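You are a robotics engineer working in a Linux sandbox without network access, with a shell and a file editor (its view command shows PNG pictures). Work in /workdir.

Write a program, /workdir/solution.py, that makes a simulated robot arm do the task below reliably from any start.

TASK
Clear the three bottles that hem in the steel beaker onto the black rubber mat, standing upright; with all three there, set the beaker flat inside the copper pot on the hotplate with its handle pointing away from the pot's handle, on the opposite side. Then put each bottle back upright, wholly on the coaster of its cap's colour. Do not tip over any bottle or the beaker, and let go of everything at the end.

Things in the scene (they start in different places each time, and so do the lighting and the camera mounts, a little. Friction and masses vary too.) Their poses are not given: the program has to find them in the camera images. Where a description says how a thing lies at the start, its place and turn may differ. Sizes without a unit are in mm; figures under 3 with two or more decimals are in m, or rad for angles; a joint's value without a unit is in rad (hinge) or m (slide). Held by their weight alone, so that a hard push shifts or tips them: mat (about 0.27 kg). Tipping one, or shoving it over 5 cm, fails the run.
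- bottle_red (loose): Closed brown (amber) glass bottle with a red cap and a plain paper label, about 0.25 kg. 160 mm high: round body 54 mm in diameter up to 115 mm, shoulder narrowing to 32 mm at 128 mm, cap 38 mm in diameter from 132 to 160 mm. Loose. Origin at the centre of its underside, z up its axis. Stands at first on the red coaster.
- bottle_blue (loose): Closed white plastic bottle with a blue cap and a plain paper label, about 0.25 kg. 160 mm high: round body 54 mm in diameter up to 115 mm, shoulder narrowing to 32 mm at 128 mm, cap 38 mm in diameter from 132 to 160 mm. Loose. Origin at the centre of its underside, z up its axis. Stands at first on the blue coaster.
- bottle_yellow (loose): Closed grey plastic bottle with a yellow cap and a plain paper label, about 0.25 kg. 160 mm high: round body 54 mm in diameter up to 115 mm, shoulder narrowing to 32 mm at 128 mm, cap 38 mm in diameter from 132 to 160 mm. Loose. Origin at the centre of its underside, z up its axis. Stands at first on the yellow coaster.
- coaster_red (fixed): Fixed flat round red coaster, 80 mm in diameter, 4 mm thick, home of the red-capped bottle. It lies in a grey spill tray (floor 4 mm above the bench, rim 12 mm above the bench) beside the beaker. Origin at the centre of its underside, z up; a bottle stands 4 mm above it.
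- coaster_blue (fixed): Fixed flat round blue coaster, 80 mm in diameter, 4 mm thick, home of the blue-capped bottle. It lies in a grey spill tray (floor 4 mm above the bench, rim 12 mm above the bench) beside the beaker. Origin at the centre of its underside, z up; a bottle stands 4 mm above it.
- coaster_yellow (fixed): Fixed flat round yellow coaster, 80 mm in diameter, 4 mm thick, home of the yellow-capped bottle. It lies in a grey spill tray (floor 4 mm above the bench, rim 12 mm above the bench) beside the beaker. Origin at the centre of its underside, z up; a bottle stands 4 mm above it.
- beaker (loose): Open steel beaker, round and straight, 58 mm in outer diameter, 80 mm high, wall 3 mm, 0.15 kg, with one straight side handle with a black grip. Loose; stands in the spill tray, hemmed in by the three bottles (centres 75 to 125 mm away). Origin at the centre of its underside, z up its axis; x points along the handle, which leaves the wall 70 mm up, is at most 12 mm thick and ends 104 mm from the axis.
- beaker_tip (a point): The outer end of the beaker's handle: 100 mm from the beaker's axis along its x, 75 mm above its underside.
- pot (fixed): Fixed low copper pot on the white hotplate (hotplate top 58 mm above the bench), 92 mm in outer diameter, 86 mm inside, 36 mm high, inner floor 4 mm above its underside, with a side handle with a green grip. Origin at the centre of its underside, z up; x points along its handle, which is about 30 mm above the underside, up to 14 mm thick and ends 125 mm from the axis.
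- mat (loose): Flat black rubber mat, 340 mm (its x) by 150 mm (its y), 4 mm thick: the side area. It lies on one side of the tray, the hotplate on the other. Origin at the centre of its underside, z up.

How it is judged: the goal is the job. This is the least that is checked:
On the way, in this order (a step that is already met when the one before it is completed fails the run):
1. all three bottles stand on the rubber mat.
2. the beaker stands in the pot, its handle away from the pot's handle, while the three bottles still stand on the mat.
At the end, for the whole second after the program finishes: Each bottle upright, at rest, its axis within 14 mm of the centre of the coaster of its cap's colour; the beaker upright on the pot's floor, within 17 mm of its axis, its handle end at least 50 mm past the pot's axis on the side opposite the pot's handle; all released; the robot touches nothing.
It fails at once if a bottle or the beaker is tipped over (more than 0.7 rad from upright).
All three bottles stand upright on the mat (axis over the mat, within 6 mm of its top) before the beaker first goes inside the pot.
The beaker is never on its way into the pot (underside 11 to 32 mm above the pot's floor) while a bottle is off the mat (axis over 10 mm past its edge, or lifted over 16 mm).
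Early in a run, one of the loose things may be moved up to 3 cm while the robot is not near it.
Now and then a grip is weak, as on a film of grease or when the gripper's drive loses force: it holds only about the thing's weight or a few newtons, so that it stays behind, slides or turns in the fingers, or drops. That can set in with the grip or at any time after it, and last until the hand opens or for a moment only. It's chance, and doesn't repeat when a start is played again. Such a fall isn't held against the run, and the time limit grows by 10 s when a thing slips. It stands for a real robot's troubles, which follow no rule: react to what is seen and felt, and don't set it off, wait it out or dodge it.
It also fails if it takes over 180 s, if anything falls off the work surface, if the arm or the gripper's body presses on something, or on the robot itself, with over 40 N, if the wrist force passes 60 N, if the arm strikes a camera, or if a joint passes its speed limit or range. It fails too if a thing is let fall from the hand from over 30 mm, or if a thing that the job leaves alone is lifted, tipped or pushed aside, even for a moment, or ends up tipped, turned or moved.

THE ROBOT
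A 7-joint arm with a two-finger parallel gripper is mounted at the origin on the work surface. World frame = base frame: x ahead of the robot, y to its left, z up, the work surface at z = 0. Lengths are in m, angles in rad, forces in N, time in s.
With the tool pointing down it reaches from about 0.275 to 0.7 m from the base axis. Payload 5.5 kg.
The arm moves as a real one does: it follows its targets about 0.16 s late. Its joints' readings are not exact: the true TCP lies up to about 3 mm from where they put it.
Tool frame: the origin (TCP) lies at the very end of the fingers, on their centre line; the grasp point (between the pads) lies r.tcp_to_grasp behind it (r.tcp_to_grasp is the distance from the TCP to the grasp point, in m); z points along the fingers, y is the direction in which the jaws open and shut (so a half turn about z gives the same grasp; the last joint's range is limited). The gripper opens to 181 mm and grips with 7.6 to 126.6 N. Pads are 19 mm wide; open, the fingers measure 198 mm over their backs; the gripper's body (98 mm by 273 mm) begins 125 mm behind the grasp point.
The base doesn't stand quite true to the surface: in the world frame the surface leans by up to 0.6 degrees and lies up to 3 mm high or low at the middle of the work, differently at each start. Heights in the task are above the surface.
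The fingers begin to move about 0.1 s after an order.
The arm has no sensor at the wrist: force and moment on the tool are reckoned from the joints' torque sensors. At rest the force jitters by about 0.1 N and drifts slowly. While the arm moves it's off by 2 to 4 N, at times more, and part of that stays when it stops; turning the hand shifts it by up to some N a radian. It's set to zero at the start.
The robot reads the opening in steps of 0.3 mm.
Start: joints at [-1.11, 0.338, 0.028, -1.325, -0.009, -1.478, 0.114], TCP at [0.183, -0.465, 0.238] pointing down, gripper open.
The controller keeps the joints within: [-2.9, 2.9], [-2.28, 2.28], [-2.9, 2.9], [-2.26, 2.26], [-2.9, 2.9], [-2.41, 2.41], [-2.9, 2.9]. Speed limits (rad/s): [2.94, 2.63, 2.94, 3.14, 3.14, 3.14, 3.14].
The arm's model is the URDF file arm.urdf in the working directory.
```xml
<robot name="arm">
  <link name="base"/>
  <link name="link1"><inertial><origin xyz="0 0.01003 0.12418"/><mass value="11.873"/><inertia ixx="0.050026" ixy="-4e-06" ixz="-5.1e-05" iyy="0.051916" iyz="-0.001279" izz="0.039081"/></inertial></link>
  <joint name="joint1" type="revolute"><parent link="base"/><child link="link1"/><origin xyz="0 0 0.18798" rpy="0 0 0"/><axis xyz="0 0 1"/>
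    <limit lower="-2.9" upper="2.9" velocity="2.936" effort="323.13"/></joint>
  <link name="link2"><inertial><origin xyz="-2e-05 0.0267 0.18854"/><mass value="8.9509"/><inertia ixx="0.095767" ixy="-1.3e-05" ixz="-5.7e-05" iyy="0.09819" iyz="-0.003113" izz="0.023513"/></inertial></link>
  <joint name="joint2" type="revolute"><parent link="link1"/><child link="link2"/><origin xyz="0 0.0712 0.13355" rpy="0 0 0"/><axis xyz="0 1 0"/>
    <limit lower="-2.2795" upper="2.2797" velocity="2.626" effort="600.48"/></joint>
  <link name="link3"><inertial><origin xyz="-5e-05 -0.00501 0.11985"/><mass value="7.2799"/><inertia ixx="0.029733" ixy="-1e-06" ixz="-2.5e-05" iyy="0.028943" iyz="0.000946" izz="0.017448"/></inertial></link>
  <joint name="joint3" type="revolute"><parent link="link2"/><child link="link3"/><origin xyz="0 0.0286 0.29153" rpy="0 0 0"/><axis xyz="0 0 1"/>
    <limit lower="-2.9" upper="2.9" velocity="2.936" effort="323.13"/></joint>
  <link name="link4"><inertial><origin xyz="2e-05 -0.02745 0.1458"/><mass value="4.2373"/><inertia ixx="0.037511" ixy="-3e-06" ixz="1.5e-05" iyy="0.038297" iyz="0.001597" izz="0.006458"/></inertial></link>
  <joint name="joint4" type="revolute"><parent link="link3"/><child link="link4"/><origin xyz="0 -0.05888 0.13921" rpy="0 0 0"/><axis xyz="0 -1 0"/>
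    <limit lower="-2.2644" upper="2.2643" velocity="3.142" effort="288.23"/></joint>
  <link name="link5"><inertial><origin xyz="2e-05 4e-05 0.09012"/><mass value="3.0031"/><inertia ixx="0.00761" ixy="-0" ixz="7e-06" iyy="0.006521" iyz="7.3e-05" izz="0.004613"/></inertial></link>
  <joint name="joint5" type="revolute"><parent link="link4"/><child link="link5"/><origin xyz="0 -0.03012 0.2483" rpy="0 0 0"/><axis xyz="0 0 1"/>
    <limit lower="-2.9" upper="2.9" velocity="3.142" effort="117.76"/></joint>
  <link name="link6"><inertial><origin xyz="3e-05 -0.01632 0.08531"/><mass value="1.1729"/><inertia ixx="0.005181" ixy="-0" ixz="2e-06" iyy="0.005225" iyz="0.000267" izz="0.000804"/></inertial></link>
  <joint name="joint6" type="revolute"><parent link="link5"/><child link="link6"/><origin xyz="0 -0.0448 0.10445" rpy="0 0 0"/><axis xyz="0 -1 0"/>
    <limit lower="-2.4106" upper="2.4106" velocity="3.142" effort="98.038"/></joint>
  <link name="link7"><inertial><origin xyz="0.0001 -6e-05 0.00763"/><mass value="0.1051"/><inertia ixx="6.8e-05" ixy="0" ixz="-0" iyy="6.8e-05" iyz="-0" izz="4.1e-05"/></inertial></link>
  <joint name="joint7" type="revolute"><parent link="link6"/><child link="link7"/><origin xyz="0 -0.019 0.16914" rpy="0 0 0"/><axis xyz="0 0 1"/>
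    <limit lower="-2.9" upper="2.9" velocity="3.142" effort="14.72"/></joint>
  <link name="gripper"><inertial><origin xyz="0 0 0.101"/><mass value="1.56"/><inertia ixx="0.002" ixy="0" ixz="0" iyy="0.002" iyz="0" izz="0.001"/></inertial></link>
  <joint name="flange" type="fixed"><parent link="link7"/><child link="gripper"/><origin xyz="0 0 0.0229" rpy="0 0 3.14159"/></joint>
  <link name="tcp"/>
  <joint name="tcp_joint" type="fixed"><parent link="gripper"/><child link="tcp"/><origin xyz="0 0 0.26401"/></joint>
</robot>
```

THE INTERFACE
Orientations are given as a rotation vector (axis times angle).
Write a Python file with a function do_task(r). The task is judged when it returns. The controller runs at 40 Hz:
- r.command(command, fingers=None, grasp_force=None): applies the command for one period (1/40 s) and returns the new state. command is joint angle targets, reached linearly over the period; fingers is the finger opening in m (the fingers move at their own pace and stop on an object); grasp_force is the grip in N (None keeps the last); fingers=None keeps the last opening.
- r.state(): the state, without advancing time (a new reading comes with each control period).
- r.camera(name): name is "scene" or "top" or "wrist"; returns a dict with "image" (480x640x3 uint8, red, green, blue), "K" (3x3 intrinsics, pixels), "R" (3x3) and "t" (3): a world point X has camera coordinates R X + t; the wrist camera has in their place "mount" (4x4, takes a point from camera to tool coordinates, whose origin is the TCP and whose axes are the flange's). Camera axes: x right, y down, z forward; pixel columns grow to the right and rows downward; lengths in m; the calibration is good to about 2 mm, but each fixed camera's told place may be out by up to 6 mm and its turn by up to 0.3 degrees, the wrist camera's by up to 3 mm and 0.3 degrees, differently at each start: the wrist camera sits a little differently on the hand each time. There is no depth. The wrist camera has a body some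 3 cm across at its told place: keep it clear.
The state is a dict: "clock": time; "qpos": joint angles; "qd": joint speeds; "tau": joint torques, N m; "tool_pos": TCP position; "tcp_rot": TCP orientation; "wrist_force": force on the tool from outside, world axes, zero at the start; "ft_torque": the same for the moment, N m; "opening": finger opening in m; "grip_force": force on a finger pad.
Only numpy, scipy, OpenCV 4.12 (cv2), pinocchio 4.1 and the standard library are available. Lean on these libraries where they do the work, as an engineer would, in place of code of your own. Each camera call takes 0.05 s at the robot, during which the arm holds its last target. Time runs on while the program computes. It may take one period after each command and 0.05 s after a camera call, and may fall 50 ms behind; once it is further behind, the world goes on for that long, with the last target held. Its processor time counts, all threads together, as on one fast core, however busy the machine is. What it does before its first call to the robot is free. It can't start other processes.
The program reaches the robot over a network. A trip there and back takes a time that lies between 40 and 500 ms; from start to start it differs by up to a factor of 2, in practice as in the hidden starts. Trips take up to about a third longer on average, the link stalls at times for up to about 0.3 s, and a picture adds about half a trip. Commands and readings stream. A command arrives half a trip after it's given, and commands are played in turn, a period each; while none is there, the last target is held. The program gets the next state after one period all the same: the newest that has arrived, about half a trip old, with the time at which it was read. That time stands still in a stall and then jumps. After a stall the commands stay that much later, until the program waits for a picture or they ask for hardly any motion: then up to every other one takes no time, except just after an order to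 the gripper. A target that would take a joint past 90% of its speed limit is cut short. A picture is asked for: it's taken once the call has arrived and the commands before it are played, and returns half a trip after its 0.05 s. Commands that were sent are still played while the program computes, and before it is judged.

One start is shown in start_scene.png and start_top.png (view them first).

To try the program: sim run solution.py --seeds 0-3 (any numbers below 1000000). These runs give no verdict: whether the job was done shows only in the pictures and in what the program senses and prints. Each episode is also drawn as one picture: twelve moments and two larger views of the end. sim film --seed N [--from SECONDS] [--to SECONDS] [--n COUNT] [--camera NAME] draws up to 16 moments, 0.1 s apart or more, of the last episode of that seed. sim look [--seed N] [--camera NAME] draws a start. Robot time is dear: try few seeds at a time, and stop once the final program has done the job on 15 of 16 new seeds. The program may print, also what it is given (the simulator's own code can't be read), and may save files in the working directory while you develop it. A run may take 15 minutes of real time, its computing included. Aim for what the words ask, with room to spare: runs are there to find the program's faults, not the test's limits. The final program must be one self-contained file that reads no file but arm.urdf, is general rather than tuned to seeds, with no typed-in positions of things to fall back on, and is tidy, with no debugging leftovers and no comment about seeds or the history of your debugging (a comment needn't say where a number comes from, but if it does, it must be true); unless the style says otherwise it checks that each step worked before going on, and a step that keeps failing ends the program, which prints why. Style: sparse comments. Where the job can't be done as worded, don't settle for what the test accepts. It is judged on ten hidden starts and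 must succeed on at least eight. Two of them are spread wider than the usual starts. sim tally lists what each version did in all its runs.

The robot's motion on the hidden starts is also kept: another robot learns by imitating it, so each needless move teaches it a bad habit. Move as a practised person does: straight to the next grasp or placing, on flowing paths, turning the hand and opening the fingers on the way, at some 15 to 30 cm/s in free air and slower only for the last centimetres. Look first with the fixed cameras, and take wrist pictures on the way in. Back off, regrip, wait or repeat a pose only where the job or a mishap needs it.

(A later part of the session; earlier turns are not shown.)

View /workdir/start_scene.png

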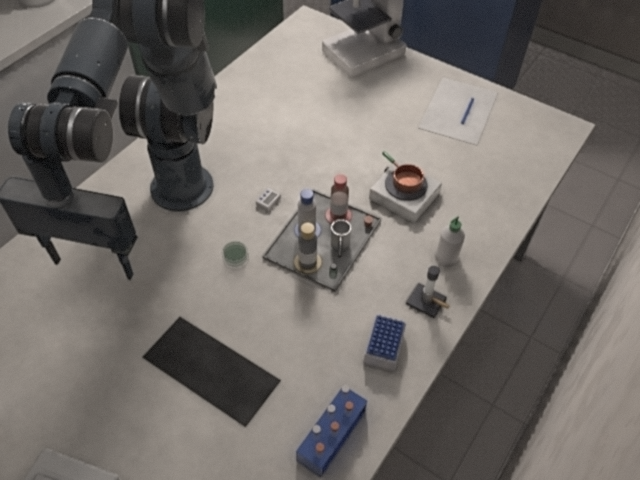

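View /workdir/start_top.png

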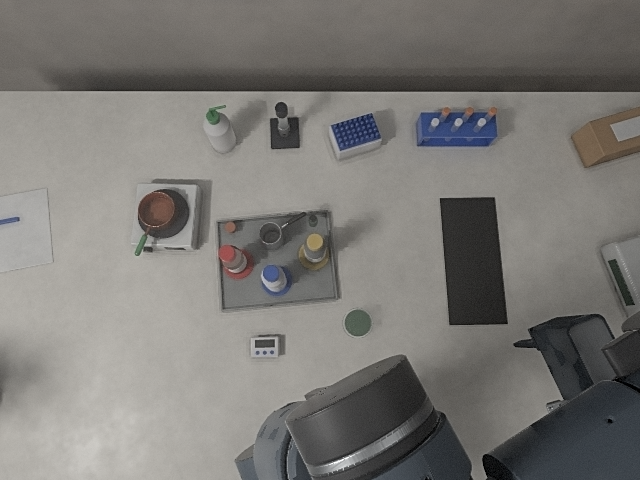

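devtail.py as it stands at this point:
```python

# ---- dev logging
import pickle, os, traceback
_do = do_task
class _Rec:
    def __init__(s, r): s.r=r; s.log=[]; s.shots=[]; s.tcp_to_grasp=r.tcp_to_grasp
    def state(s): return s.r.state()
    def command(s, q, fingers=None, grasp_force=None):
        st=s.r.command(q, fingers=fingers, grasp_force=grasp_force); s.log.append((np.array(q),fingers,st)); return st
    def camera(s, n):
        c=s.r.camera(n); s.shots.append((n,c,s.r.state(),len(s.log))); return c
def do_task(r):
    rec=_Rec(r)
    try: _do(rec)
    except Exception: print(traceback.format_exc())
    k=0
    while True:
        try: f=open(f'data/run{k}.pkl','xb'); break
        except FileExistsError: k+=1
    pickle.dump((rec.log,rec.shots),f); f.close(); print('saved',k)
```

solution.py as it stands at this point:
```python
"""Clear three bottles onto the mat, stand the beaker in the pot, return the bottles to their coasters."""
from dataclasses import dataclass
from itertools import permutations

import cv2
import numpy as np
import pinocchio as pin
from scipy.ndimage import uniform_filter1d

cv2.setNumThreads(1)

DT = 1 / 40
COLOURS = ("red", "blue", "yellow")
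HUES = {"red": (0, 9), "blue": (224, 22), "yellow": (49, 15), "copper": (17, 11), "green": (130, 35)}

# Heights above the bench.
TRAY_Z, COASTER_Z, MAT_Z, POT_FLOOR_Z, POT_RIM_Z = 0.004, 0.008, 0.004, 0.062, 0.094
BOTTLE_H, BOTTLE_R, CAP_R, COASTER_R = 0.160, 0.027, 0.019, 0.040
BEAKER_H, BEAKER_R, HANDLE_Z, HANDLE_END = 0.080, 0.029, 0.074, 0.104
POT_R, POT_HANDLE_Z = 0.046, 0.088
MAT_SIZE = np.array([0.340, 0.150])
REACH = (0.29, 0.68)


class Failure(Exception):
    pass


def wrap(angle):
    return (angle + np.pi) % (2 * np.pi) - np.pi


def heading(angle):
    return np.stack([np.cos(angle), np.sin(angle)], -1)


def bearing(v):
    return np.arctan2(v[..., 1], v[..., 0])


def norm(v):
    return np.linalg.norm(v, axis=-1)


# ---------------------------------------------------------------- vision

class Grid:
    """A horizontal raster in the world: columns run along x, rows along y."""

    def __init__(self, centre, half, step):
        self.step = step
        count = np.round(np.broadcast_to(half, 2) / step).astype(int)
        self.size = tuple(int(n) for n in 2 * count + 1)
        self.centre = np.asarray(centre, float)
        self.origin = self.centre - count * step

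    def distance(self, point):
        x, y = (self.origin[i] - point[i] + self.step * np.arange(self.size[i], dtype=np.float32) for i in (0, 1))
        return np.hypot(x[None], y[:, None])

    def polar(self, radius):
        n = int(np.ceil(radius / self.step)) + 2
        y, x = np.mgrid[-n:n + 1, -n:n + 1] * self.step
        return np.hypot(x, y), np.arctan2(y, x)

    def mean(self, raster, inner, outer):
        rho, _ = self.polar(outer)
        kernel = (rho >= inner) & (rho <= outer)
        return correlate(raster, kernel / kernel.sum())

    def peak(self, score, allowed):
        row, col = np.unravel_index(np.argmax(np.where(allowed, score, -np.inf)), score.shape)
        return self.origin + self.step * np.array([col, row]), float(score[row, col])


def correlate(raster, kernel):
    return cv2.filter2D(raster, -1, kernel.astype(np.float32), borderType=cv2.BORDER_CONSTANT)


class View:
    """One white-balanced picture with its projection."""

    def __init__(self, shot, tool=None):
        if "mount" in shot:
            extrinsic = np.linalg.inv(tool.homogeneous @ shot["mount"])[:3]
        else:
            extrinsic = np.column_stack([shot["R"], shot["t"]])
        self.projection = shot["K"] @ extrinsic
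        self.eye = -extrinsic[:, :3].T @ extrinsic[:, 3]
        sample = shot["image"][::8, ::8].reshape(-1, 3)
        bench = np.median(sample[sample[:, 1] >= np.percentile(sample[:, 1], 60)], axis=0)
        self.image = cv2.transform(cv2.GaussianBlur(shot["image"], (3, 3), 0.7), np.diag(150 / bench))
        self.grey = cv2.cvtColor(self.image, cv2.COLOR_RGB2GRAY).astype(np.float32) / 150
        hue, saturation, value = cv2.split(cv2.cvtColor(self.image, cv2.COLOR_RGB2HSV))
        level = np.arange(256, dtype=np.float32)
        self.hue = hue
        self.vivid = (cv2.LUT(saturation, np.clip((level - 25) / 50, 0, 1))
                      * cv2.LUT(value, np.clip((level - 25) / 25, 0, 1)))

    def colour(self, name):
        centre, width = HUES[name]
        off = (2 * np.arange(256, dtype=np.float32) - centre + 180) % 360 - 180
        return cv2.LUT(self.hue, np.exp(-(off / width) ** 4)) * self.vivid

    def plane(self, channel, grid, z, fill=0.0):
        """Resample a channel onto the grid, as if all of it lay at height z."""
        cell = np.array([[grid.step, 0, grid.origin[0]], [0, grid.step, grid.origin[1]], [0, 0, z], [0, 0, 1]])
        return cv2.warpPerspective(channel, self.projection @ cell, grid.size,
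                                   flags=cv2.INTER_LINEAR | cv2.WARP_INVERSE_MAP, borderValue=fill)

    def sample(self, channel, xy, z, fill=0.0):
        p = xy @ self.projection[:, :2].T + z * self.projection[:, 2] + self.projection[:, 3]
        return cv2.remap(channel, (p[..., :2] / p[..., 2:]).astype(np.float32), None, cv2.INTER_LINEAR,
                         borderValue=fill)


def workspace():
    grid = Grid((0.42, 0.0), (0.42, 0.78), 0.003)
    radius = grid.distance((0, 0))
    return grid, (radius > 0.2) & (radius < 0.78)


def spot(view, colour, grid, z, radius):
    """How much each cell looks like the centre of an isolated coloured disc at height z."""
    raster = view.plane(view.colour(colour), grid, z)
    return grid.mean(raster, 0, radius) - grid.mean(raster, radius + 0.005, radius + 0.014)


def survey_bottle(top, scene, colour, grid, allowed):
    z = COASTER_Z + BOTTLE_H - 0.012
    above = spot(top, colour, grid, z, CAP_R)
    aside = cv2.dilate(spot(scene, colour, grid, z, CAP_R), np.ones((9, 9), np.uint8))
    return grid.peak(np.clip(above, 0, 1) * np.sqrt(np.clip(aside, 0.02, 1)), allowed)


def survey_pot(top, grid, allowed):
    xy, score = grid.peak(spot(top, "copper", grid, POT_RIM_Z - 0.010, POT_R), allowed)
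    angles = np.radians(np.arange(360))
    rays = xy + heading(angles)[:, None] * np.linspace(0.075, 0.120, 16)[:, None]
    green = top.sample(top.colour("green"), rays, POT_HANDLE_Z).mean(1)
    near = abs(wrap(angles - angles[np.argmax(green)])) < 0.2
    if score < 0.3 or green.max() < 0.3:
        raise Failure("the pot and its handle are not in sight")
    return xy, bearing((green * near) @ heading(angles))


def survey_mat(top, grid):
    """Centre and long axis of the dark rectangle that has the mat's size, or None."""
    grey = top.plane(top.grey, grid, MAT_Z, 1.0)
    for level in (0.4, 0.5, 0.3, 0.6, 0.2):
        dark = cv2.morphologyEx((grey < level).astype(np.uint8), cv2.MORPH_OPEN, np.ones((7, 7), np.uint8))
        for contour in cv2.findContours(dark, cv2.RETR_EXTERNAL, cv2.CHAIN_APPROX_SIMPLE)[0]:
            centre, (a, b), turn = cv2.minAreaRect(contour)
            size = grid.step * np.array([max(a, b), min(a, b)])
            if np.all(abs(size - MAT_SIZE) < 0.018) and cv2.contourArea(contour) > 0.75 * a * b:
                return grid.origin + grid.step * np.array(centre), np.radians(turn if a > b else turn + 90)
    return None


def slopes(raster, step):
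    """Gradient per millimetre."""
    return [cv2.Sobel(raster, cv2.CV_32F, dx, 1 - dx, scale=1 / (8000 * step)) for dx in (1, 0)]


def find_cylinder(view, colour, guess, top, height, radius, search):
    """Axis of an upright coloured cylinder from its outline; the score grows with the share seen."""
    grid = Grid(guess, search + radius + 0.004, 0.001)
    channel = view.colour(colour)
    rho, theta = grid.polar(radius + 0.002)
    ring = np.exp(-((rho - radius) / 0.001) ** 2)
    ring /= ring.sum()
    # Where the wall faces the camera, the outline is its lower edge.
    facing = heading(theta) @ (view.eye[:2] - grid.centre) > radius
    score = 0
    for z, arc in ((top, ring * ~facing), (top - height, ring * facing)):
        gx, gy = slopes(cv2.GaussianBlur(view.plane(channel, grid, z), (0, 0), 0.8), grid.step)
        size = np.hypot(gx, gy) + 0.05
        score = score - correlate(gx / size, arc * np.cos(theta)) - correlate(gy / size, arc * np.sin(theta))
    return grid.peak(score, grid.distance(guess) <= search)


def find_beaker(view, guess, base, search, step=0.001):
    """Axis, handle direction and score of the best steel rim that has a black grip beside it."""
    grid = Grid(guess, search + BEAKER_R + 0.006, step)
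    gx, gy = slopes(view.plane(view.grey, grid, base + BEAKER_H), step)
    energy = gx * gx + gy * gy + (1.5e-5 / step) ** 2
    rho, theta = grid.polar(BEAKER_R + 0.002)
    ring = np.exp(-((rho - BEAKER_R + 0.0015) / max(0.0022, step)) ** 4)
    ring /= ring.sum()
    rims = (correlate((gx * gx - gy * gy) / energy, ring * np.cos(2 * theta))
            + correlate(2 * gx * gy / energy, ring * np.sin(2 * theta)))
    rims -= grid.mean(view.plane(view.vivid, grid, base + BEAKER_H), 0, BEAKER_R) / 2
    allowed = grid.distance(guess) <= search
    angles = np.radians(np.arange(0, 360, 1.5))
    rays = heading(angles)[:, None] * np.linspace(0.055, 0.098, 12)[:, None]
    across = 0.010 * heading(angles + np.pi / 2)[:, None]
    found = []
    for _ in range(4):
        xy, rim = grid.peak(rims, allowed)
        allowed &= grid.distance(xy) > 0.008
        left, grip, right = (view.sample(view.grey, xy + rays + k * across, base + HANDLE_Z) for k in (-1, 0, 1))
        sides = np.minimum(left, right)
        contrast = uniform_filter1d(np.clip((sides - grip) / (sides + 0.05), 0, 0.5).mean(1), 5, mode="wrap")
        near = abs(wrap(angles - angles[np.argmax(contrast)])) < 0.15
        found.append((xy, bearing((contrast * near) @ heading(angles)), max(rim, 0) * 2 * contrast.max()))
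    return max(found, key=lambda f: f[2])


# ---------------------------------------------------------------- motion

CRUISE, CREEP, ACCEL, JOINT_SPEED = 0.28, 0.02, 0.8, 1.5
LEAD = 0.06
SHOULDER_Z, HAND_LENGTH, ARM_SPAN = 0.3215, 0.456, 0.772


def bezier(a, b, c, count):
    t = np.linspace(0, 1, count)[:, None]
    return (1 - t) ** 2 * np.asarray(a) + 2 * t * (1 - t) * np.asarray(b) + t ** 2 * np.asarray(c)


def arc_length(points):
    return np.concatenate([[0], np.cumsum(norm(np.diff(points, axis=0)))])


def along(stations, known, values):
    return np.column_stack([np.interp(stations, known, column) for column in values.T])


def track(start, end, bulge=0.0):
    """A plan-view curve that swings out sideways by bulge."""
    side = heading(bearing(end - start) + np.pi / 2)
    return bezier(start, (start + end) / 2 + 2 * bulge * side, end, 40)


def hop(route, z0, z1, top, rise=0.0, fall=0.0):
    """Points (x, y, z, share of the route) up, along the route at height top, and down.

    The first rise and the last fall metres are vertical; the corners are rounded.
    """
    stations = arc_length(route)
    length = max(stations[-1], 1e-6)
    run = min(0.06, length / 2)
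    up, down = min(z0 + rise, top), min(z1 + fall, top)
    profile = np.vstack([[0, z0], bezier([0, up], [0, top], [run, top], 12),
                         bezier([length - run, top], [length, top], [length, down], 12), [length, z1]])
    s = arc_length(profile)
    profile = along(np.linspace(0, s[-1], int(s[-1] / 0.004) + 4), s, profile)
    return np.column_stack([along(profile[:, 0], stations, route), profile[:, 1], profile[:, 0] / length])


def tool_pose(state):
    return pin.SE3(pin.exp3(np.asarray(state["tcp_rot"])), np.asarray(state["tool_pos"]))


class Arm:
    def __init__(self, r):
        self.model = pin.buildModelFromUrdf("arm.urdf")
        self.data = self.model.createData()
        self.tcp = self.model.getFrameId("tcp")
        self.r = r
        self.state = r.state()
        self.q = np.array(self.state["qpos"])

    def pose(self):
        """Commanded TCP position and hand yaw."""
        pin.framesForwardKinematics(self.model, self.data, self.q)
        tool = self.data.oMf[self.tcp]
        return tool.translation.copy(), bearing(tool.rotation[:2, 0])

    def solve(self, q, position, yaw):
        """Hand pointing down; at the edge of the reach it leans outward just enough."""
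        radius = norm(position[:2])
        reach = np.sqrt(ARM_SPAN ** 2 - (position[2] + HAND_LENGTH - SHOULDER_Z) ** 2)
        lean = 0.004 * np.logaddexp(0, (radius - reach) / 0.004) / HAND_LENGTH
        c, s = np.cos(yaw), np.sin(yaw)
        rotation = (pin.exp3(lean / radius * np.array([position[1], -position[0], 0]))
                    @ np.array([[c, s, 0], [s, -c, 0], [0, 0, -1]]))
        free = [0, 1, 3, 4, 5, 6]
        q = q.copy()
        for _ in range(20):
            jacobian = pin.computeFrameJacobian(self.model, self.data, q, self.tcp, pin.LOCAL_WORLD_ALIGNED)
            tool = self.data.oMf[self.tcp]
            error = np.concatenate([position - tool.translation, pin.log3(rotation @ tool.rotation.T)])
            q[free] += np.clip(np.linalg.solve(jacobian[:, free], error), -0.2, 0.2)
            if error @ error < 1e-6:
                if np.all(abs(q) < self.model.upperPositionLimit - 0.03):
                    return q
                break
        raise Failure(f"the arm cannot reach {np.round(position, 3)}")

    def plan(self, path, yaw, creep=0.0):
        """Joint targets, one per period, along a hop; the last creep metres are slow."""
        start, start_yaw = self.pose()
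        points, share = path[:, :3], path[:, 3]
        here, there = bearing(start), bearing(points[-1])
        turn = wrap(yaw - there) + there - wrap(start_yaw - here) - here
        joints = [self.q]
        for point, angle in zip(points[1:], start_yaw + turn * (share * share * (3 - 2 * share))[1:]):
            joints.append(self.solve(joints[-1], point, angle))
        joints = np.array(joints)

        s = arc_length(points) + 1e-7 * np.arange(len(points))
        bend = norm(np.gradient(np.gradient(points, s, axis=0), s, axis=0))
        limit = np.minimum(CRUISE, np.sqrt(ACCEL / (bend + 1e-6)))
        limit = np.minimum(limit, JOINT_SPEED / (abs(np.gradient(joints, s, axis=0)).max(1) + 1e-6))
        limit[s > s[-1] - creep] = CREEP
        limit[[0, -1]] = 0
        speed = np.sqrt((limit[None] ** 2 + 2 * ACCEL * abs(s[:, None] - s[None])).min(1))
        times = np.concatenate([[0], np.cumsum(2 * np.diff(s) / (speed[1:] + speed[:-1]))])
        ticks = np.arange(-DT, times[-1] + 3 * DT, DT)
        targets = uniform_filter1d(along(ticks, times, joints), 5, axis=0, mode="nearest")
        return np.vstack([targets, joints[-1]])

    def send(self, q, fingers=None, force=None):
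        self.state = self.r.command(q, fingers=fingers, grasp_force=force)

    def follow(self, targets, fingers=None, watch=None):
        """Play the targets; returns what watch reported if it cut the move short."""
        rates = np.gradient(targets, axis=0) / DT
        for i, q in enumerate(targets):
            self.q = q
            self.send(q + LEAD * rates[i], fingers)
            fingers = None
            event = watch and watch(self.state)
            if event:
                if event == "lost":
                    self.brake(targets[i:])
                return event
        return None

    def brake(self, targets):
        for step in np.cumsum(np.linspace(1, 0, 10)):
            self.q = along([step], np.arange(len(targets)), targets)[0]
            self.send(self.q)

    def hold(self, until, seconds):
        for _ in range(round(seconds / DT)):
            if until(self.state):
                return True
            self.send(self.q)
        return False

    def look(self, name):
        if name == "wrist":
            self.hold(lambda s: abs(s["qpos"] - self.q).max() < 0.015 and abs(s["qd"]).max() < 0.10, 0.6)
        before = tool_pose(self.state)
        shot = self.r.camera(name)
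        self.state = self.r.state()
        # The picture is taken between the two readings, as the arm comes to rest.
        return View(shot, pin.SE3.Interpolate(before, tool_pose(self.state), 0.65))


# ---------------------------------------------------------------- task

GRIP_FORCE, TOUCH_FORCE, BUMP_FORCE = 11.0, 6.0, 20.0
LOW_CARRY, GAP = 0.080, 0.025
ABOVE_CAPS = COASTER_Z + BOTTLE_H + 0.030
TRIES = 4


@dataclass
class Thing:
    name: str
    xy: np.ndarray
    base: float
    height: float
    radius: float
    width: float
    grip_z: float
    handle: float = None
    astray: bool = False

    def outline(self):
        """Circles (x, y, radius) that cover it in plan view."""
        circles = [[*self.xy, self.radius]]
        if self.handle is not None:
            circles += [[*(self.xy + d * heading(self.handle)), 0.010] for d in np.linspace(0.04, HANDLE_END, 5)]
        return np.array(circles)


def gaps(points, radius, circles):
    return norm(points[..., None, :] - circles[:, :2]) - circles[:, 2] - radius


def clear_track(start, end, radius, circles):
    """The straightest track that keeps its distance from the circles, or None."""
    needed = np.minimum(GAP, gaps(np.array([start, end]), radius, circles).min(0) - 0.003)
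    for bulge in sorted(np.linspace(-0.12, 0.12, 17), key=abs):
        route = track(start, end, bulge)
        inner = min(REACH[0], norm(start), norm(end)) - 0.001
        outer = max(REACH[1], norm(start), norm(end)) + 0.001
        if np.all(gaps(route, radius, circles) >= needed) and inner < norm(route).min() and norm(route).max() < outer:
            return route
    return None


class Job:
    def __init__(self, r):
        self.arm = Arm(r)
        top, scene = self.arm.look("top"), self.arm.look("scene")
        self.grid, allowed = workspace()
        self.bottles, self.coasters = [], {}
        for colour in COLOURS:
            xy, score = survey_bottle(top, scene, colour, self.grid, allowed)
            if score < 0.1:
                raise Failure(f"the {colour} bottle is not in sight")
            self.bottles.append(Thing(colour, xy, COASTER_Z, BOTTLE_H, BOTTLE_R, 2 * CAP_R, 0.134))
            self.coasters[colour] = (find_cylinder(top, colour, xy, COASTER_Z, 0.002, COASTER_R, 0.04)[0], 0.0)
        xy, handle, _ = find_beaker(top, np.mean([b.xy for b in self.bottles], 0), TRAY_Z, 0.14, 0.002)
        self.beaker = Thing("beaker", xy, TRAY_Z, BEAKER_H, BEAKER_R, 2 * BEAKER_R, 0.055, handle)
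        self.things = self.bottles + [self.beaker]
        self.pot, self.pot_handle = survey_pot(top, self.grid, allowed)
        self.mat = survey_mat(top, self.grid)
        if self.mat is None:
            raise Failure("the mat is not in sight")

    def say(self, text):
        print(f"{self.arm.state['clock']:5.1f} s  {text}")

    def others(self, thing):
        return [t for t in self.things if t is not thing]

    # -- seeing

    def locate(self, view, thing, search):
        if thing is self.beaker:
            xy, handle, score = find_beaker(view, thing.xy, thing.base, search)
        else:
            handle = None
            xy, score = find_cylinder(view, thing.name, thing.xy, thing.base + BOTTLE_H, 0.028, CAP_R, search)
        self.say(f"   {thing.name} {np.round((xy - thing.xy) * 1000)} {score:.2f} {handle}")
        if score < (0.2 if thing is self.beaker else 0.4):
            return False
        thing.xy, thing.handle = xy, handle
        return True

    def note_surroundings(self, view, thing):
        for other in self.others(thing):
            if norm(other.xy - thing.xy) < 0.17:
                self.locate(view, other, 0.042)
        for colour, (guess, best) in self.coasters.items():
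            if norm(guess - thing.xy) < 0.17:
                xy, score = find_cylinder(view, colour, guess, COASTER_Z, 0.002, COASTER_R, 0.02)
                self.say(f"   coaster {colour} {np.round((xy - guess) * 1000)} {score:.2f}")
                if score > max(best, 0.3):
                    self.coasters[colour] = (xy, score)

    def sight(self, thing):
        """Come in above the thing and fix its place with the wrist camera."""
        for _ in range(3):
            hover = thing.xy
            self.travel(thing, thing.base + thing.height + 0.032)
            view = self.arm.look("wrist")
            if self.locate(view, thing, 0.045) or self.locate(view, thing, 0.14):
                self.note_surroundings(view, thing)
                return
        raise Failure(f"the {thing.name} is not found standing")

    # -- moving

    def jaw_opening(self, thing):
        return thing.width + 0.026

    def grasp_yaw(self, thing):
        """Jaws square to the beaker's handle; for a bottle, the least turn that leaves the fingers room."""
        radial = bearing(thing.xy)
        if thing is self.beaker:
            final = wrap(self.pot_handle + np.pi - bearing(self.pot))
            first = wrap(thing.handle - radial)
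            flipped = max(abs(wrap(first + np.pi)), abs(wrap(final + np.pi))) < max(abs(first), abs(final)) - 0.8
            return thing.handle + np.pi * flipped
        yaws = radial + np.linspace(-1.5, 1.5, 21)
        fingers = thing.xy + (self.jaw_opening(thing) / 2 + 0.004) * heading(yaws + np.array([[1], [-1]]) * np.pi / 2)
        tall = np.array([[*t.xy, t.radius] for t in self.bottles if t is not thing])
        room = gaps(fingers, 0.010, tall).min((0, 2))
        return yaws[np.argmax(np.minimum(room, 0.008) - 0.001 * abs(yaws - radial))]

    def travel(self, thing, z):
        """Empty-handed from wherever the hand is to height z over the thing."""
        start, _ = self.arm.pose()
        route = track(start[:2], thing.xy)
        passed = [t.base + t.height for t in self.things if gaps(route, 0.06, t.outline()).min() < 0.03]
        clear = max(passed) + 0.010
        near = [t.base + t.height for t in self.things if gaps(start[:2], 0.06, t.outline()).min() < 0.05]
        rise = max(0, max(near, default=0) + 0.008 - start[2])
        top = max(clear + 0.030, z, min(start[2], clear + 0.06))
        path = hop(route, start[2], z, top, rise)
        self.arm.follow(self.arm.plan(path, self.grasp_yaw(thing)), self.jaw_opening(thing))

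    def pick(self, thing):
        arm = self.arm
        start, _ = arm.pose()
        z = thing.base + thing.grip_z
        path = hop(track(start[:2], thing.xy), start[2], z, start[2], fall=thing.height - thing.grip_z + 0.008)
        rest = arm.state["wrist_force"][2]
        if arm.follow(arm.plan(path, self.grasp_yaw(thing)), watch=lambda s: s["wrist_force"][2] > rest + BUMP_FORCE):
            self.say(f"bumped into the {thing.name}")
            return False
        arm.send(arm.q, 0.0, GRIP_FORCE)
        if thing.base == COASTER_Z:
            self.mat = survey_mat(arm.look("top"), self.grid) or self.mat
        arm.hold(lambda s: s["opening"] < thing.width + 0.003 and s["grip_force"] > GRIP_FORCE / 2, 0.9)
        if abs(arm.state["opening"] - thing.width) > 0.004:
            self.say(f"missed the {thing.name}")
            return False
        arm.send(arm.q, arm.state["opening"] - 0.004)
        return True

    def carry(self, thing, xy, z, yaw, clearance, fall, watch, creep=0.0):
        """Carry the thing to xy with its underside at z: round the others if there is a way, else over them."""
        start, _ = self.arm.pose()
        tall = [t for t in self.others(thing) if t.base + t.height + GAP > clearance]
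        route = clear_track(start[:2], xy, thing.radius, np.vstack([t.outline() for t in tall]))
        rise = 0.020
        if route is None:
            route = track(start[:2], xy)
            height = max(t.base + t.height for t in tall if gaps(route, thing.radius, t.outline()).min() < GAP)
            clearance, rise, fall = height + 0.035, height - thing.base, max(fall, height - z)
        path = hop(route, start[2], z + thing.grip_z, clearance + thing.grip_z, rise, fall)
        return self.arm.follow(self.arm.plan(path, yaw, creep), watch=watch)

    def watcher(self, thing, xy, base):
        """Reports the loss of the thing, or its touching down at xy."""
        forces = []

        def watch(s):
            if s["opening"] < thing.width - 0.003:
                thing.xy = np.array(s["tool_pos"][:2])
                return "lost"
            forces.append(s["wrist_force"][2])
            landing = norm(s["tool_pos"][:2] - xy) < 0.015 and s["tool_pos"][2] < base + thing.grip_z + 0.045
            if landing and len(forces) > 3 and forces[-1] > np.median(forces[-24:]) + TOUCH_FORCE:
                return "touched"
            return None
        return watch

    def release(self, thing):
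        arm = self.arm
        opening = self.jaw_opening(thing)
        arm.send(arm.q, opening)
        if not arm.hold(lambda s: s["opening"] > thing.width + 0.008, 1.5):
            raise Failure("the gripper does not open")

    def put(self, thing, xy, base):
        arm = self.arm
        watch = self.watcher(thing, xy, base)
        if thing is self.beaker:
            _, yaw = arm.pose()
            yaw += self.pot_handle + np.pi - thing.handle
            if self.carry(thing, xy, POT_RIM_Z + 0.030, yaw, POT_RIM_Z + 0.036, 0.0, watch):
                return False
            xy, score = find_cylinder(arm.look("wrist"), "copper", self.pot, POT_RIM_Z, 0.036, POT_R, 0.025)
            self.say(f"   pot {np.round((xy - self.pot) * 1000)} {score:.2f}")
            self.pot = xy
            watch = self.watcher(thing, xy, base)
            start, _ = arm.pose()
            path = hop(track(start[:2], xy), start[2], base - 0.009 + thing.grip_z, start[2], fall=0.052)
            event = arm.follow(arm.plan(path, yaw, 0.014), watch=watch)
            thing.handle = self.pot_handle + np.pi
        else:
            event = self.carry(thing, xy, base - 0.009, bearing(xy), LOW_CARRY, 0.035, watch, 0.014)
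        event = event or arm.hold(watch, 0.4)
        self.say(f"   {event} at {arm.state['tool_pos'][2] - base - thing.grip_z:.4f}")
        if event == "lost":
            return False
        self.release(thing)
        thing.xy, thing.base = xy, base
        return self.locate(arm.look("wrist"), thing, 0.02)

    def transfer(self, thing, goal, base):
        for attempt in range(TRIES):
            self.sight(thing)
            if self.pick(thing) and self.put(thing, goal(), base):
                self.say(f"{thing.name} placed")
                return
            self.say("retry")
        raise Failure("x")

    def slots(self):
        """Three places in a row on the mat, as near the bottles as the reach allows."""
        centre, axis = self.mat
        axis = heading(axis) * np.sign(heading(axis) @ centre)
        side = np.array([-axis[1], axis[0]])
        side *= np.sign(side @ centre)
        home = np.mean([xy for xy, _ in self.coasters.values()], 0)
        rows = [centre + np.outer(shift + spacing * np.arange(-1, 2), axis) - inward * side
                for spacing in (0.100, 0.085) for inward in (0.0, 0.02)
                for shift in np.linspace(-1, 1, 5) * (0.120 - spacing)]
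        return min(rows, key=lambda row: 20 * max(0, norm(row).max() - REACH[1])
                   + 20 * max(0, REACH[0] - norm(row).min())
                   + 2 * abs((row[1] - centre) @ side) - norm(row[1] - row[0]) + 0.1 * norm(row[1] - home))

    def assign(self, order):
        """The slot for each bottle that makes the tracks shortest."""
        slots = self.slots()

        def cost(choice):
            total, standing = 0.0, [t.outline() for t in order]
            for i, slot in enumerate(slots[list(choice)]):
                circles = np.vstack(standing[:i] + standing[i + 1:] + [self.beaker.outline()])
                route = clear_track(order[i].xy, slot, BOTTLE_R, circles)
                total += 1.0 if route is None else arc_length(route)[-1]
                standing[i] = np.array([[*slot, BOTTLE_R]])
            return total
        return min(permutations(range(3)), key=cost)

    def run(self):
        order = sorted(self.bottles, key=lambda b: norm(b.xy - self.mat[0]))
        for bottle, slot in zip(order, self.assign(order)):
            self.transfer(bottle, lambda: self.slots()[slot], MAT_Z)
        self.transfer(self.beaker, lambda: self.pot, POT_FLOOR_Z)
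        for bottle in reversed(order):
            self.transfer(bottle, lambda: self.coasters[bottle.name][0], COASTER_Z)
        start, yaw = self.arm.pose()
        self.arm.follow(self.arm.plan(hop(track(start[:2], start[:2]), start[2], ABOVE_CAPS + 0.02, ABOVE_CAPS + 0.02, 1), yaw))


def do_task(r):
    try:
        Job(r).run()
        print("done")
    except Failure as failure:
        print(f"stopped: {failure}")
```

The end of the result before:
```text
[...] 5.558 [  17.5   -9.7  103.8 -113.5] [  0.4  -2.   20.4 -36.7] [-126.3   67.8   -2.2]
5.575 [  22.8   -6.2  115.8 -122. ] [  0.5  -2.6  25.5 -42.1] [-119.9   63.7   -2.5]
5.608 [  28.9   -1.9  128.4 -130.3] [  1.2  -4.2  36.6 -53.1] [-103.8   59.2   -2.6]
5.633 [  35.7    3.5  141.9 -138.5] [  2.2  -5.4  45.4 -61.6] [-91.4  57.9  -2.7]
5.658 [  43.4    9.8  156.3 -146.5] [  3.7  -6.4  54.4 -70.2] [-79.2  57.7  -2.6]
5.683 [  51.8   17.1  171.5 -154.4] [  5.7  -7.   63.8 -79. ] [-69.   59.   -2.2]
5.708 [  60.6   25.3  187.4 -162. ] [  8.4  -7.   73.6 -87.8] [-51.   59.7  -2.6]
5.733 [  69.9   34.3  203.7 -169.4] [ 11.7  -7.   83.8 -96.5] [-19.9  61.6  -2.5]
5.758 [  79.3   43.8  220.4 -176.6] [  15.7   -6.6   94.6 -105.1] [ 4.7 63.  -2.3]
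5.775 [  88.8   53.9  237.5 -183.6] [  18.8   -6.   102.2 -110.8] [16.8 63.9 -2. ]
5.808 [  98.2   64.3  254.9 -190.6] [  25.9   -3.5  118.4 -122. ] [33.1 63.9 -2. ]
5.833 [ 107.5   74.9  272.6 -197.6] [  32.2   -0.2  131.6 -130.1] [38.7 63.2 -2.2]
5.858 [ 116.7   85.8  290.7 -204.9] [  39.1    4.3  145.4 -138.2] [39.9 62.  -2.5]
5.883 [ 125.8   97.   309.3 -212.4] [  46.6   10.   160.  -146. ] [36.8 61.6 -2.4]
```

```bash
cd /workdir; python3 - <<'E'
s=open('solution.py').read()
def rep(a,b):
    global s
    assert s.count(a)==1,a
    s=s.replace(a,b)
def between(a,b,new):
    global s
    i=s.index(a);j=s.index(b,i);s=s[:i]+new+s[j:]
between('    def follow(self','    def hold(','''    def follow(self, targets, fingers=None, watch=None):
        """Play the targets; returns what watch reported if it cut the move short."""
        rates = np.gradient(targets, axis=0) / DT
        for i, q in enumerate(targets):
            self.q = q
            self.send(q + LEAD * rates[i], fingers)
            fingers = None
            event = watch(self.state) if watch else None
            if event:
                self.interrupted = (targets, i)
                return event
        self.interrupted = (targets, len(targets) - 1)
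        return None

    def brake(self, fingers):
        """Stop after an interrupted move; one that was going down backs up to where the hand was."""
        targets, i = self.interrupted
        sinking = self.pose()[0][2] < self.state["tool_pos"][2] - 0.008
        for step in np.cumsum(np.linspace(-2 if sinking else 1, 0, 10)):
            self.q = along([i + step], np.arange(len(targets)), targets)[0]
            self.send(self.q, fingers)
            fingers = None

''')
rep('''        self.q = np.array(self.state["qpos"])
''','''        self.q = np.array(self.state["qpos"])
        self.interrupted = None
''')
rep('''        for _ in range(round(seconds / DT)):
            if until(self.state):
                return True
            self.send(self.q)
        return False''','''        for _ in range(round(seconds / DT)):
            event = until(self.state)
            if event:
                return event
            self.send(self.q)
        return None''')
rep('''def survey_mat(top, grid):
    """Centre and long axis of the dark rectangle that has the mat's size, or None."""
    grey = top.plane(top.grey, grid, MAT_Z, 1.0)''','''def survey_mat(view, grid):
    """Centre and heading of the dark rectangle that has the mat's size, or None."""
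    grey = view.plane(view.grey, grid, MAT_Z, 1.0)''')
rep('0.75 * a * b','0.65 * a * b')
s=s[:s.index('# ---------------------------------------------------------------- task')]+'''# ---------------------------------------------------------------- task

# The grip is light enough for a thing to slide in the fingers before it is pressed down hard.
GRIP_FORCE, TOUCH_FORCE, BUMP_FORCE = 11.0, 8.0, 20.0
CARRY_Z, POT_CARRY_Z = 0.080, POT_RIM_Z + 0.034
GAP, HOVER, OVERTRAVEL, LANDING = 0.025, 0.032, 0.009, 0.014
TRIES = 5


@dataclass(eq=False)
class Thing:
    name: str
    xy: np.ndarray
    base: float
    height: float
    radius: float
    width: float
    grip_z: float
    handle: float = None
    astray: bool = False

    @property
    def top(self):
        return self.base + self.height

    @property
    def opening(self):
        return self.width + 0.026

    def outline(self):
        """Circles (x, y, radius) that cover it in plan view."""
        circles = [[*self.xy, self.radius]]
        if self.handle is not None:
            circles += [[*(self.xy + d * heading(self.handle)), 0.010] for d in np.linspace(0.04, HANDLE_END, 5)]
        return np.array(circles)


class Mat:
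    def __init__(self, centre, angle):
        self.centre = centre
        self.axes = heading(angle + np.array([0, np.pi / 2]))

    def update(self, centre, angle):
        if heading(angle) @ self.axes[0] < 0:
            angle += np.pi
        self.centre = centre
        self.axes = heading(angle + np.array([0, np.pi / 2]))

    def world(self, local):
        return self.centre + local @ self.axes

    def holds(self, xy):
        return np.all(abs(self.axes @ (xy - self.centre)) < MAT_SIZE / 2 - BOTTLE_R - 0.005)

    def slots(self, home):
        """Three places in a row, in the mat's frame: within reach, well apart, central and near home."""
        rows = [np.column_stack([shift + spacing * np.arange(-1, 2), np.full(3, side)])
                for spacing in (0.100, 0.085) for side in (-0.02, 0.0, 0.02)
                for shift in np.linspace(-1, 1, 5) * (0.115 - spacing)]

        def cost(row):
            radii = norm(self.world(row))
            beyond = max(0, radii.max() - REACH[1], REACH[0] - radii.min())
            return (20 * beyond + 2 * norm(row[1]) - 3 * norm(row[1] - row[0])
                    + 0.1 * norm(self.world(row[1]) - home))
        return min(rows, key=cost)

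    def free_place(self, slot, taken):
        """The slot, or the nearest place to it that the bottles already there leave free."""
        local = np.vstack([slot, np.mgrid[-0.115:0.116:0.01, -0.03:0.031:0.01].reshape(2, -1).T])
        room = norm(self.world(local)[:, None] - taken).min(1)
        return self.world(local[np.argmin(norm(local - slot) + 20 * np.maximum(0, 0.078 - room))])


def gaps(points, radius, circles):
    return norm(points[..., None, :] - circles[:, :2]) - circles[:, 2] - radius


def clear_track(start, end, radius, circles):
    """The straightest track that keeps its distance from the circles, or None."""
    needed = np.minimum(GAP, gaps(np.array([start, end]), radius, circles).min(0) - 0.002)
    inner = min(REACH[0], norm(start), norm(end)) - 0.001
    outer = max(REACH[1], norm(start), norm(end)) + 0.001
    for bulge in sorted(np.linspace(-0.12, 0.12, 17), key=abs):
        route = track(start, end, bulge)
        if np.all(gaps(route, radius, circles) >= needed) and inner < norm(route).min() and norm(route).max() < outer:
            return route
    return None


class Job:
    def __init__(self, r):
        self.arm = Arm(r)
        top, scene = self.arm.look("top"), self.arm.look("scene")
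        self.grid, allowed = workspace()
        self.bottles, self.coasters = [], {}
        for colour in COLOURS:
            xy, score = survey_bottle(top, scene, colour, self.grid, allowed)
            if score < 0.05:
                raise Failure(f"the {colour} bottle is not in sight")
            self.bottles.append(Thing(colour, xy, COASTER_Z, BOTTLE_H, BOTTLE_R, 2 * CAP_R, 0.132))
            self.coasters[colour] = find_cylinder(top, colour, xy, COASTER_Z, 0.002, COASTER_R, 0.04)[0]
        self.coaster_scores = dict.fromkeys(COLOURS, 0.3)
        self.surveyed_home = self.home()
        xy, handle, _ = find_beaker(top, self.home(), TRAY_Z, 0.14, 0.002)
        self.beaker = Thing("beaker", xy, TRAY_Z, BEAKER_H, BEAKER_R, 2 * BEAKER_R, 0.055, handle)
        self.things = self.bottles + [self.beaker]
        self.surveyed_pot, pot_handle = survey_pot(top, self.grid, allowed)
        self.pot = None
        self.handle_goal = pot_handle + np.pi
        mat = survey_mat(top, self.grid) or survey_mat(scene, self.grid)
        if mat is None:
            raise Failure("the mat is not in sight")
        self.mat = Mat(*mat)
        self.clearing = True

    def say(self, text):
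        print(f"{self.arm.state['clock']:5.1f} s  {text}")

    def others(self, thing):
        return [t for t in self.things if t is not thing]

    def home(self):
        return np.mean(list(self.coasters.values()), 0)

    def pot_place(self):
        """Until the wrist camera has seen the pot, the top camera's error at the coasters is taken off."""
        return self.surveyed_pot + self.home() - self.surveyed_home if self.pot is None else self.pot

    # -- seeing

    def locate(self, view, thing, search, bases=None):
        """Update the thing from a wrist picture; false if it is not seen standing within the search radius."""
        found = []
        for base in bases or [thing.base]:
            if thing is self.beaker:
                xy, handle, score = find_beaker(view, thing.xy, base, search)
                found.append((score / BEAKER_SEEN, xy, handle, base))
            else:
                xy, score = find_cylinder(view, thing.name, thing.xy, base + BOTTLE_H, 0.028, CAP_R, search)
                found.append((score / CAP_SEEN, xy, None, base))
        score, xy, handle, base = max(found, key=lambda f: f[0])
        if score >= 1:
            thing.xy, thing.handle, thing.base = xy, handle, base
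        return score >= 1

    def note_surroundings(self, view, thing):
        for other in self.others(thing):
            if norm(other.xy - thing.xy) < 0.17:
                self.locate(view, other, 0.042)
        for colour, guess in self.coasters.items():
            if norm(guess - thing.xy) < 0.17:
                xy, score = find_cylinder(view, colour, guess, COASTER_Z, 0.002, COASTER_R, 0.02)
                if score > self.coaster_scores[colour]:
                    self.coasters[colour], self.coaster_scores[colour] = xy, score

    def note_mat(self):
        seen = survey_mat(self.arm.look("top"), self.grid)
        if seen:
            self.mat.update(*seen)

    def sight(self, thing):
        """Come in above the thing and fix its place; one that fell must be seen twice in the same place."""
        extra = 0.0
        for _ in range(TRIES + 2):
            guess = thing.xy
            bases = None
            if thing.astray and thing is self.beaker and norm(guess - self.pot_place()) < 0.2:
                thing.base, bases = POT_FLOOR_Z, [TRAY_Z, POT_FLOOR_Z]
            self.travel(thing, thing.top + HOVER + extra)
            view = self.arm.look("wrist")
            if not (self.locate(view, thing, 0.045, bases) or self.locate(view, thing, 0.15, bases)):
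                if extra:
                    break
                extra = 0.07
                continue
            if not extra and norm(thing.xy - guess) < (0.003 if thing.astray else 0.045):
                thing.astray = False
                self.note_surroundings(view, thing)
                return
            extra = 0.0
        raise Failure(f"{thing.name} is not found standing still")

    # -- moving

    def grasp_yaw(self, thing):
        """Jaws square to the beaker's handle; for a bottle, the least turn that leaves the fingers room."""
        radial = bearing(thing.xy)
        if thing is self.beaker:
            turns = wrap(np.array([thing.handle - radial, self.handle_goal - bearing(self.pot_place())]))
            flipped = abs(turns).max() > 2.4 and abs(wrap(turns + np.pi)).max() < abs(turns).max()
            return thing.handle + np.pi * flipped
        yaws = radial + np.linspace(-1.5, 1.5, 21)
        fingers = thing.xy + (thing.opening / 2 + 0.004) * heading(yaws + np.array([[1], [-1]]) * np.pi / 2)
        tall = np.vstack([t.outline() for t in self.others(thing) if t.top > thing.grip_z - 0.01])
        room = gaps(fingers, 0.010, tall).min((0, 2))
        return yaws[np.argmax(np.minimum(room, 0.008) - 0.001 * abs(yaws - radial))]

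    def travel(self, thing, z):
        """Empty-handed from wherever the hand is to height z over the thing."""
        start, _ = self.arm.pose()
        route = track(start[:2], thing.xy)
        passed = max(t.top for t in self.things if gaps(route, 0.06, t.outline()).min() < 0.03)
        near = max((t.top for t in self.things if gaps(start[:2], 0.06, t.outline()).min() < 0.05), default=0)
        top = max(passed + HOVER, z, start[2])
        path = hop(route, start[2], z, top, rise=max(0, near + 0.008 - start[2]))
        if arc_length(path[:, :3])[-1] > 0.002:
            self.arm.follow(self.arm.plan(path, self.grasp_yaw(thing)), thing.opening)

    def pick(self, thing):
        arm = self.arm
        start, _ = arm.pose()
        z = thing.base + thing.grip_z
        path = hop(track(start[:2], thing.xy), start[2], z, start[2], fall=thing.top - z + 0.010)
        limit = arm.state["wrist_force"][2] + BUMP_FORCE
        if arm.follow(arm.plan(path, self.grasp_yaw(thing)), watch=lambda s: s["wrist_force"][2] > limit):
            arm.brake(thing.opening)
            self.say(f"{thing.name}: the fingers met something on the way down")
            return False
        arm.send(arm.q, 0.0, GRIP_FORCE)
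        if self.clearing:
            self.note_mat()
        openings = []

        def shut(s):
            if s["opening"] < thing.opening - 0.004:
                openings.append((s["clock"], s["opening"]))
            firm = s["grip_force"] > 0.8 * GRIP_FORCE and s["opening"] < thing.width + 0.002
            stopped = any(t < s["clock"] - 0.1 and w - s["opening"] < 0.0005 for t, w in openings)
            return firm or stopped or s["opening"] < thing.width - 0.005
        arm.hold(shut, 1.5)
        excess = arm.state["opening"] - thing.width
        if abs(excess) < 0.003 and arm.state["grip_force"] > GRIP_FORCE / 2:
            # A short stroke keeps the fingers off the thing's top should it slip out.
            arm.send(arm.q, arm.state["opening"] - 0.003)
            return True
        self.say(f"{thing.name}: no firm grip")
        if excess > 0.003 and thing is not self.beaker:
            thing.base += 0.010  # The fingers are on its shoulder: it stands on something.
        self.release(thing)
        return False

    def watcher(self, thing, xy, base):
        """Reports that the thing has left the fingers, or has touched down at xy."""
        held, forces = self.arm.state["opening"], []
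        ceiling = base + thing.grip_z + (0.045 if base == POT_FLOOR_Z else 0.028)

        def watch(s):
            if s["opening"] < held - 0.002:
                thing.xy = np.array(s["tool_pos"][:2])
                return "lost"
            forces.append(s["wrist_force"][2])
            landing = norm(s["tool_pos"][:2] - xy) < 0.015 and s["tool_pos"][2] < ceiling
            if landing and len(forces) > 20 and forces[-1] > np.median(forces[-20:]) + TOUCH_FORCE:
                return "touched"
            return None
        return watch

    def carry(self, thing, xy, z, yaw, watch, creep=0.0):
        """Carry the thing to xy with its underside at z: round the others if there is a way, else over them."""
        start, _ = self.arm.pose()
        clearance = POT_CARRY_Z if thing is self.beaker else CARRY_Z
        rise, fall = 0.030, 0.035
        if norm(start[:2] - self.pot_place()) < 0.2:
            rise = max(rise, POT_RIM_Z + thing.grip_z - start[2])
        others = self.others(thing)
        route = clear_track(start[:2], xy, thing.radius, np.vstack([t.outline() for t in others]))
        if route is None:
            route = track(start[:2], xy)
            height = max(t.top for t in others if gaps(route, thing.radius, t.outline()).min() < GAP)
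            clearance, rise, fall = max(clearance, height + 0.035), height, height - z
        path = hop(route, start[2], z + thing.grip_z, clearance + thing.grip_z, rise, fall)
        return self.arm.follow(self.arm.plan(path, yaw, creep), watch=watch)

    def release(self, thing):
        self.arm.send(self.arm.q, thing.opening)
        clear = min(self.arm.state["opening"] + 0.008, thing.opening - 0.003)
        if not self.arm.hold(lambda s: s["opening"] > max(clear, thing.width + 0.008), 2.0):
            raise Failure("the gripper does not open")

    def finish(self, thing, xy, base, event):
        """Let go of a thing that is down and see where it stands; after a slip, just stop."""
        if event == "lost":
            self.arm.brake(thing.opening)
            self.say(f"{thing.name} slipped out of the fingers")
            thing.base, thing.astray = TRAY_Z, True
            return
        self.release(thing)
        thing.xy, thing.base = xy, base
        view = self.arm.look("wrist")
        thing.astray = not self.locate(view, thing, 0.02) or norm(thing.xy - xy) > 0.010

    def set_down(self, thing, xy, base, yaw):
        watch = self.watcher(thing, xy, base)
        event = self.carry(thing, xy, base - OVERTRAVEL, yaw, watch, LANDING) or self.arm.hold(watch, 0.35)
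        self.finish(thing, xy, base, event)

    def set_in_pot(self):
        arm, beaker = self.arm, self.beaker
        source, source_base, (_, source_yaw) = beaker.xy, beaker.base, arm.pose()
        yaw = source_yaw + self.handle_goal - beaker.handle
        xy = self.pot_place()
        watch = self.watcher(beaker, xy, POT_FLOOR_Z)
        event = self.carry(beaker, xy, POT_CARRY_Z, yaw, watch)
        if not event:
            seen, score = find_cylinder(arm.look("wrist"), "copper", xy, POT_RIM_Z, 0.036, POT_R, 0.022)
            if score > POT_SEEN:
                self.pot = seen
            event = watch(arm.state)
        if not event:
            xy = self.pot_place()
            watch = self.watcher(beaker, xy, POT_FLOOR_Z)
            start, _ = arm.pose()
            seated = POT_FLOOR_Z + beaker.grip_z
            path = hop(track(start[:2], xy), start[2], seated - OVERTRAVEL, start[2], fall=0.055)
            event = arm.follow(arm.plan(path, yaw, LANDING), watch=watch) or arm.hold(watch, 0.35)
            if event == "touched" and arm.state["tool_pos"][2] > seated + 0.022:
                self.say("beaker has shifted in the fingers: setting it down for a new grip")
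                arm.brake(None)
                self.set_down(beaker, source if source_base < POT_FLOOR_Z else self.home(), TRAY_Z, source_yaw)
                return
        beaker.handle = self.handle_goal
        self.finish(beaker, xy, POT_FLOOR_Z, event)

    # -- the steps

    def transfer(self, thing, where, put, placed):
        for _ in range(TRIES):
            self.sight(thing)
            if not placed() and self.pick(thing):
                put()
            if not thing.astray and placed():
                self.say(f"{thing.name} is {where}")
                return
        raise Failure(f"{thing.name} could not be put {where} in {TRIES} tries")

    def to_mat(self, bottle, slot):
        def put():
            xy = self.mat.free_place(slot, np.array([t.xy for t in self.others(bottle)]))
            self.set_down(bottle, xy, MAT_Z, bearing(xy))
        self.transfer(bottle, "on the mat", put, lambda: self.mat.holds(bottle.xy))

    def to_coaster(self, bottle):
        def put():
            xy = self.coasters[bottle.name]
            self.set_down(bottle, xy, COASTER_Z, bearing(xy))
        self.transfer(bottle, "on its coaster", put, lambda: self.on_coaster(bottle))

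    def on_coaster(self, bottle):
        return norm(bottle.xy - self.coasters[bottle.name]) < 0.008

    def in_pot(self):
        beaker = self.beaker
        return (beaker.base == POT_FLOOR_Z and norm(beaker.xy - self.pot_place()) < 0.012
                and abs(wrap(beaker.handle - self.handle_goal)) < 0.25)

    def assign(self, order):
        """The slot on the mat for each bottle that makes the tracks shortest."""
        def cost(slots):
            total, standing = 0.0, [t.outline() for t in order]
            for i, xy in enumerate(self.mat.world(np.array(slots))):
                circles = np.vstack(standing[:i] + standing[i + 1:] + [self.beaker.outline()])
                route = clear_track(order[i].xy, xy, BOTTLE_R, circles)
                total += 1.0 if route is None else arc_length(route)[-1]
                standing[i] = np.array([[*xy, BOTTLE_R]])
            return total
        return min(permutations(self.mat.slots(self.home())), key=cost)

    def withdraw(self):
        start, yaw = self.arm.pose()
        z = max(t.top for t in self.things) + 0.045
        self.arm.follow(self.arm.plan(hop(track(start[:2], start[:2]), start[2], z, z, rise=z), yaw))

    def run(self):
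        order = sorted(self.bottles, key=lambda b: norm(b.xy - self.mat.centre))
        plan = list(zip(order, self.assign(order)))
        for bottle, slot in plan + plan:
            if not self.mat.holds(bottle.xy):
                self.to_mat(bottle, slot)
        self.clearing = False
        self.transfer(self.beaker, "in the pot", self.set_in_pot, self.in_pot)
        for bottle in 2 * order[::-1]:
            if not self.on_coaster(bottle):
                self.to_coaster(bottle)
        self.withdraw()


def do_task(r):
    try:
        Job(r).run()
        print("done")
    except Failure as failure:
        print(f"stopped: {failure}")
'''
rep('''REACH = (0.29, 0.68)
''','''REACH = (0.29, 0.68)
CAP_SEEN, BEAKER_SEEN, POT_SEEN = 0.45, 0.2, 0.25
''')
open('solution.py','w').write(s)
E
cat > t2.py <<'E'
import pickle,sys
from solution import *
import solution as S
np.set_printoptions(precision=3,suppress=True)
g,a=workspace()
for k in map(int,sys.argv[1:]):
    log,sh=pickle.load(open(f'data/run{k}.pkl','rb'))
    print('run',k,'mat',[None if m is None else m[0] for m in [survey_mat(View(c),g) for n,c,s,i in sh if n!='wrist']])
    rows=[]
    for n,c,s,i in sh:
        if n!='wrist':continue
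        v=View(c,tool_pose(s));p=s['tool_pos'][:2]
        rows.append([find_cylinder(v,cc,p,0.166,0.028,CAP_R,0.15)[1] for cc in COLOURS]+[find_beaker(v,p,b,0.15)[2] for b in (TRAY_Z,POT_FLOOR_Z)])
    print(np.array(rows).T.round(2))
E
python3 -c "
import numpy as np,sys;np.set_printoptions(linewidth=200);sys.argv=['',0,1,2,3,4];exec(open('t2.py').read())"
```

```text
run 0 mat [array([0.45 , 0.346]), array([0.435, 0.359]), None, None, array([0.453, 0.33 ])]
[[0.34 0.04 0.79 0.84 0.4  0.59 0.34 0.12 0.12 0.62 0.6  0.83 0.78 0.05 0.23]
 [0.26 0.12 0.69 0.16 0.78 0.82 0.3  0.19 0.3  0.8  0.8  0.15 0.69 0.15 0.25]
 [0.77 0.81 0.35 0.61 0.42 0.39 0.57 0.   0.   0.41 0.42 0.65 0.38 0.79 0.78]
 [0.57 0.09 0.64 0.11 0.65 0.11 0.56 0.18 0.2  0.12 0.1  0.09 0.15 0.2  0.13]
 [0.22 0.1  0.26 0.07 0.25 0.07 0.18 0.24 0.42 0.12 0.13 0.1  0.18 0.13 0.09]]
run 1 mat [array([0.563, 0.301]), array([0.564, 0.298]), None, None, array([0.584, 0.293])]
[[0.29 0.1  0.63 0.08 0.79 0.79 0.36 0.37 0.44 0.82 0.76 0.1  0.67 0.1  0.29]
 [0.3  0.2  0.67 0.7  0.48 0.78 0.29 0.21 0.19 0.79 0.4  0.71 0.7  0.19 0.27]
 [0.76 0.75 0.38 0.7  0.42 0.56 0.33 0.   0.   0.53 0.4  0.74 0.45 0.79 0.75]
 [0.51 0.09 0.43 0.07 0.6  0.1  0.55 0.1  0.19 0.11 0.09 0.12 0.14 0.06 0.09]
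 [0.18 0.11 0.18 0.11 0.21 0.12 0.12 0.26 0.54 0.1  0.1  0.16 0.1  0.12 0.07]]
run 2 mat [array([ 0.423, -0.433]), array([ 0.42 , -0.431]), None, array([ 0.438, -0.425]), array([ 0.439, -0.431])]
[[0.27 0.   0.68 0.   0.8  0.77 0.26 0.06 0.05 0.81 0.78 0.   0.68 0.   0.29]
 [0.74 0.65 0.36 0.29 0.39 0.54 0.55 0.13 0.14 0.63 0.41 0.16 0.43 0.73 0.67]
 [0.29 0.   0.78 0.71 0.43 0.03 0.35 0.   0.02 0.22 0.36 0.8  0.78 0.   0.28]
 [0.66 0.12 0.57 0.08 0.57 0.13 0.51 0.09 0.11 0.1  0.1  0.13 0.15 0.12 0.13]
 [0.18 0.09 0.18 0.07 0.23 0.08 0.14 0.13 0.34 0.13 0.11 0.14 0.15 0.09 0.14]]
run 3 mat [array([0.54 , 0.351]), array([0.534, 0.358]), None, None, array([0.558, 0.341])]
[[0.29 0.06 0.69 0.78 0.53 0.75 0.26 0.06 0.08 0.79 0.5  0.82 0.69 0.06 0.18]
 [0.7  0.68 0.33 0.62 0.38 0.43 0.52 0.12 0.17 0.48 0.4  0.72 0.4  0.76 0.68]
 [0.29 0.   0.64 0.02 0.75 0.67 0.36 0.   0.   0.72 0.73 0.01 0.65 0.   0.29]
 [0.51 0.12 0.46 0.06 0.4  0.11 0.37 0.1  0.08 0.08 0.09 0.13 0.11 0.14 0.07]
 [0.21 0.08 0.19 0.08 0.2  0.08 0.09 0.13 0.32 0.11 0.1  0.1  0.07 0.09 0.1 ]]
run 4 mat [array([ 0.421, -0.34 ]), array([ 0.429, -0.349]), array([ 0.444, -0.349]), array([ 0.444, -0.349]), array([ 0.444, -0.349]), array([ 0.444, -0.35 ])]
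[[0.28 0.   0.68 0.66 0.   0.8  0.8  0.33 0.07 0.11 0.83 0.82 0.   0.68 0.   0.27]
 [0.32 0.22 0.73 0.72 0.74 0.44 0.17 0.42 0.14 0.14 0.22 0.66 0.78 0.74 0.2  0.24]
 [0.77 0.75 0.37 0.36 0.1  0.4  0.61 0.55 0.   0.   0.66 0.45 0.   0.43 0.77 0.76]
 [0.44 0.09 0.37 0.34 0.12 0.37 0.11 0.3  0.1  0.09 0.12 0.15 0.12 0.1  0.14 0.1 ]
 [0.18 0.09 0.13 0.17 0.08 0.14 0.08 0.09 0.09 0.37 0.18 0.12 0.1  0.12 0.12 0.1 ]]
```

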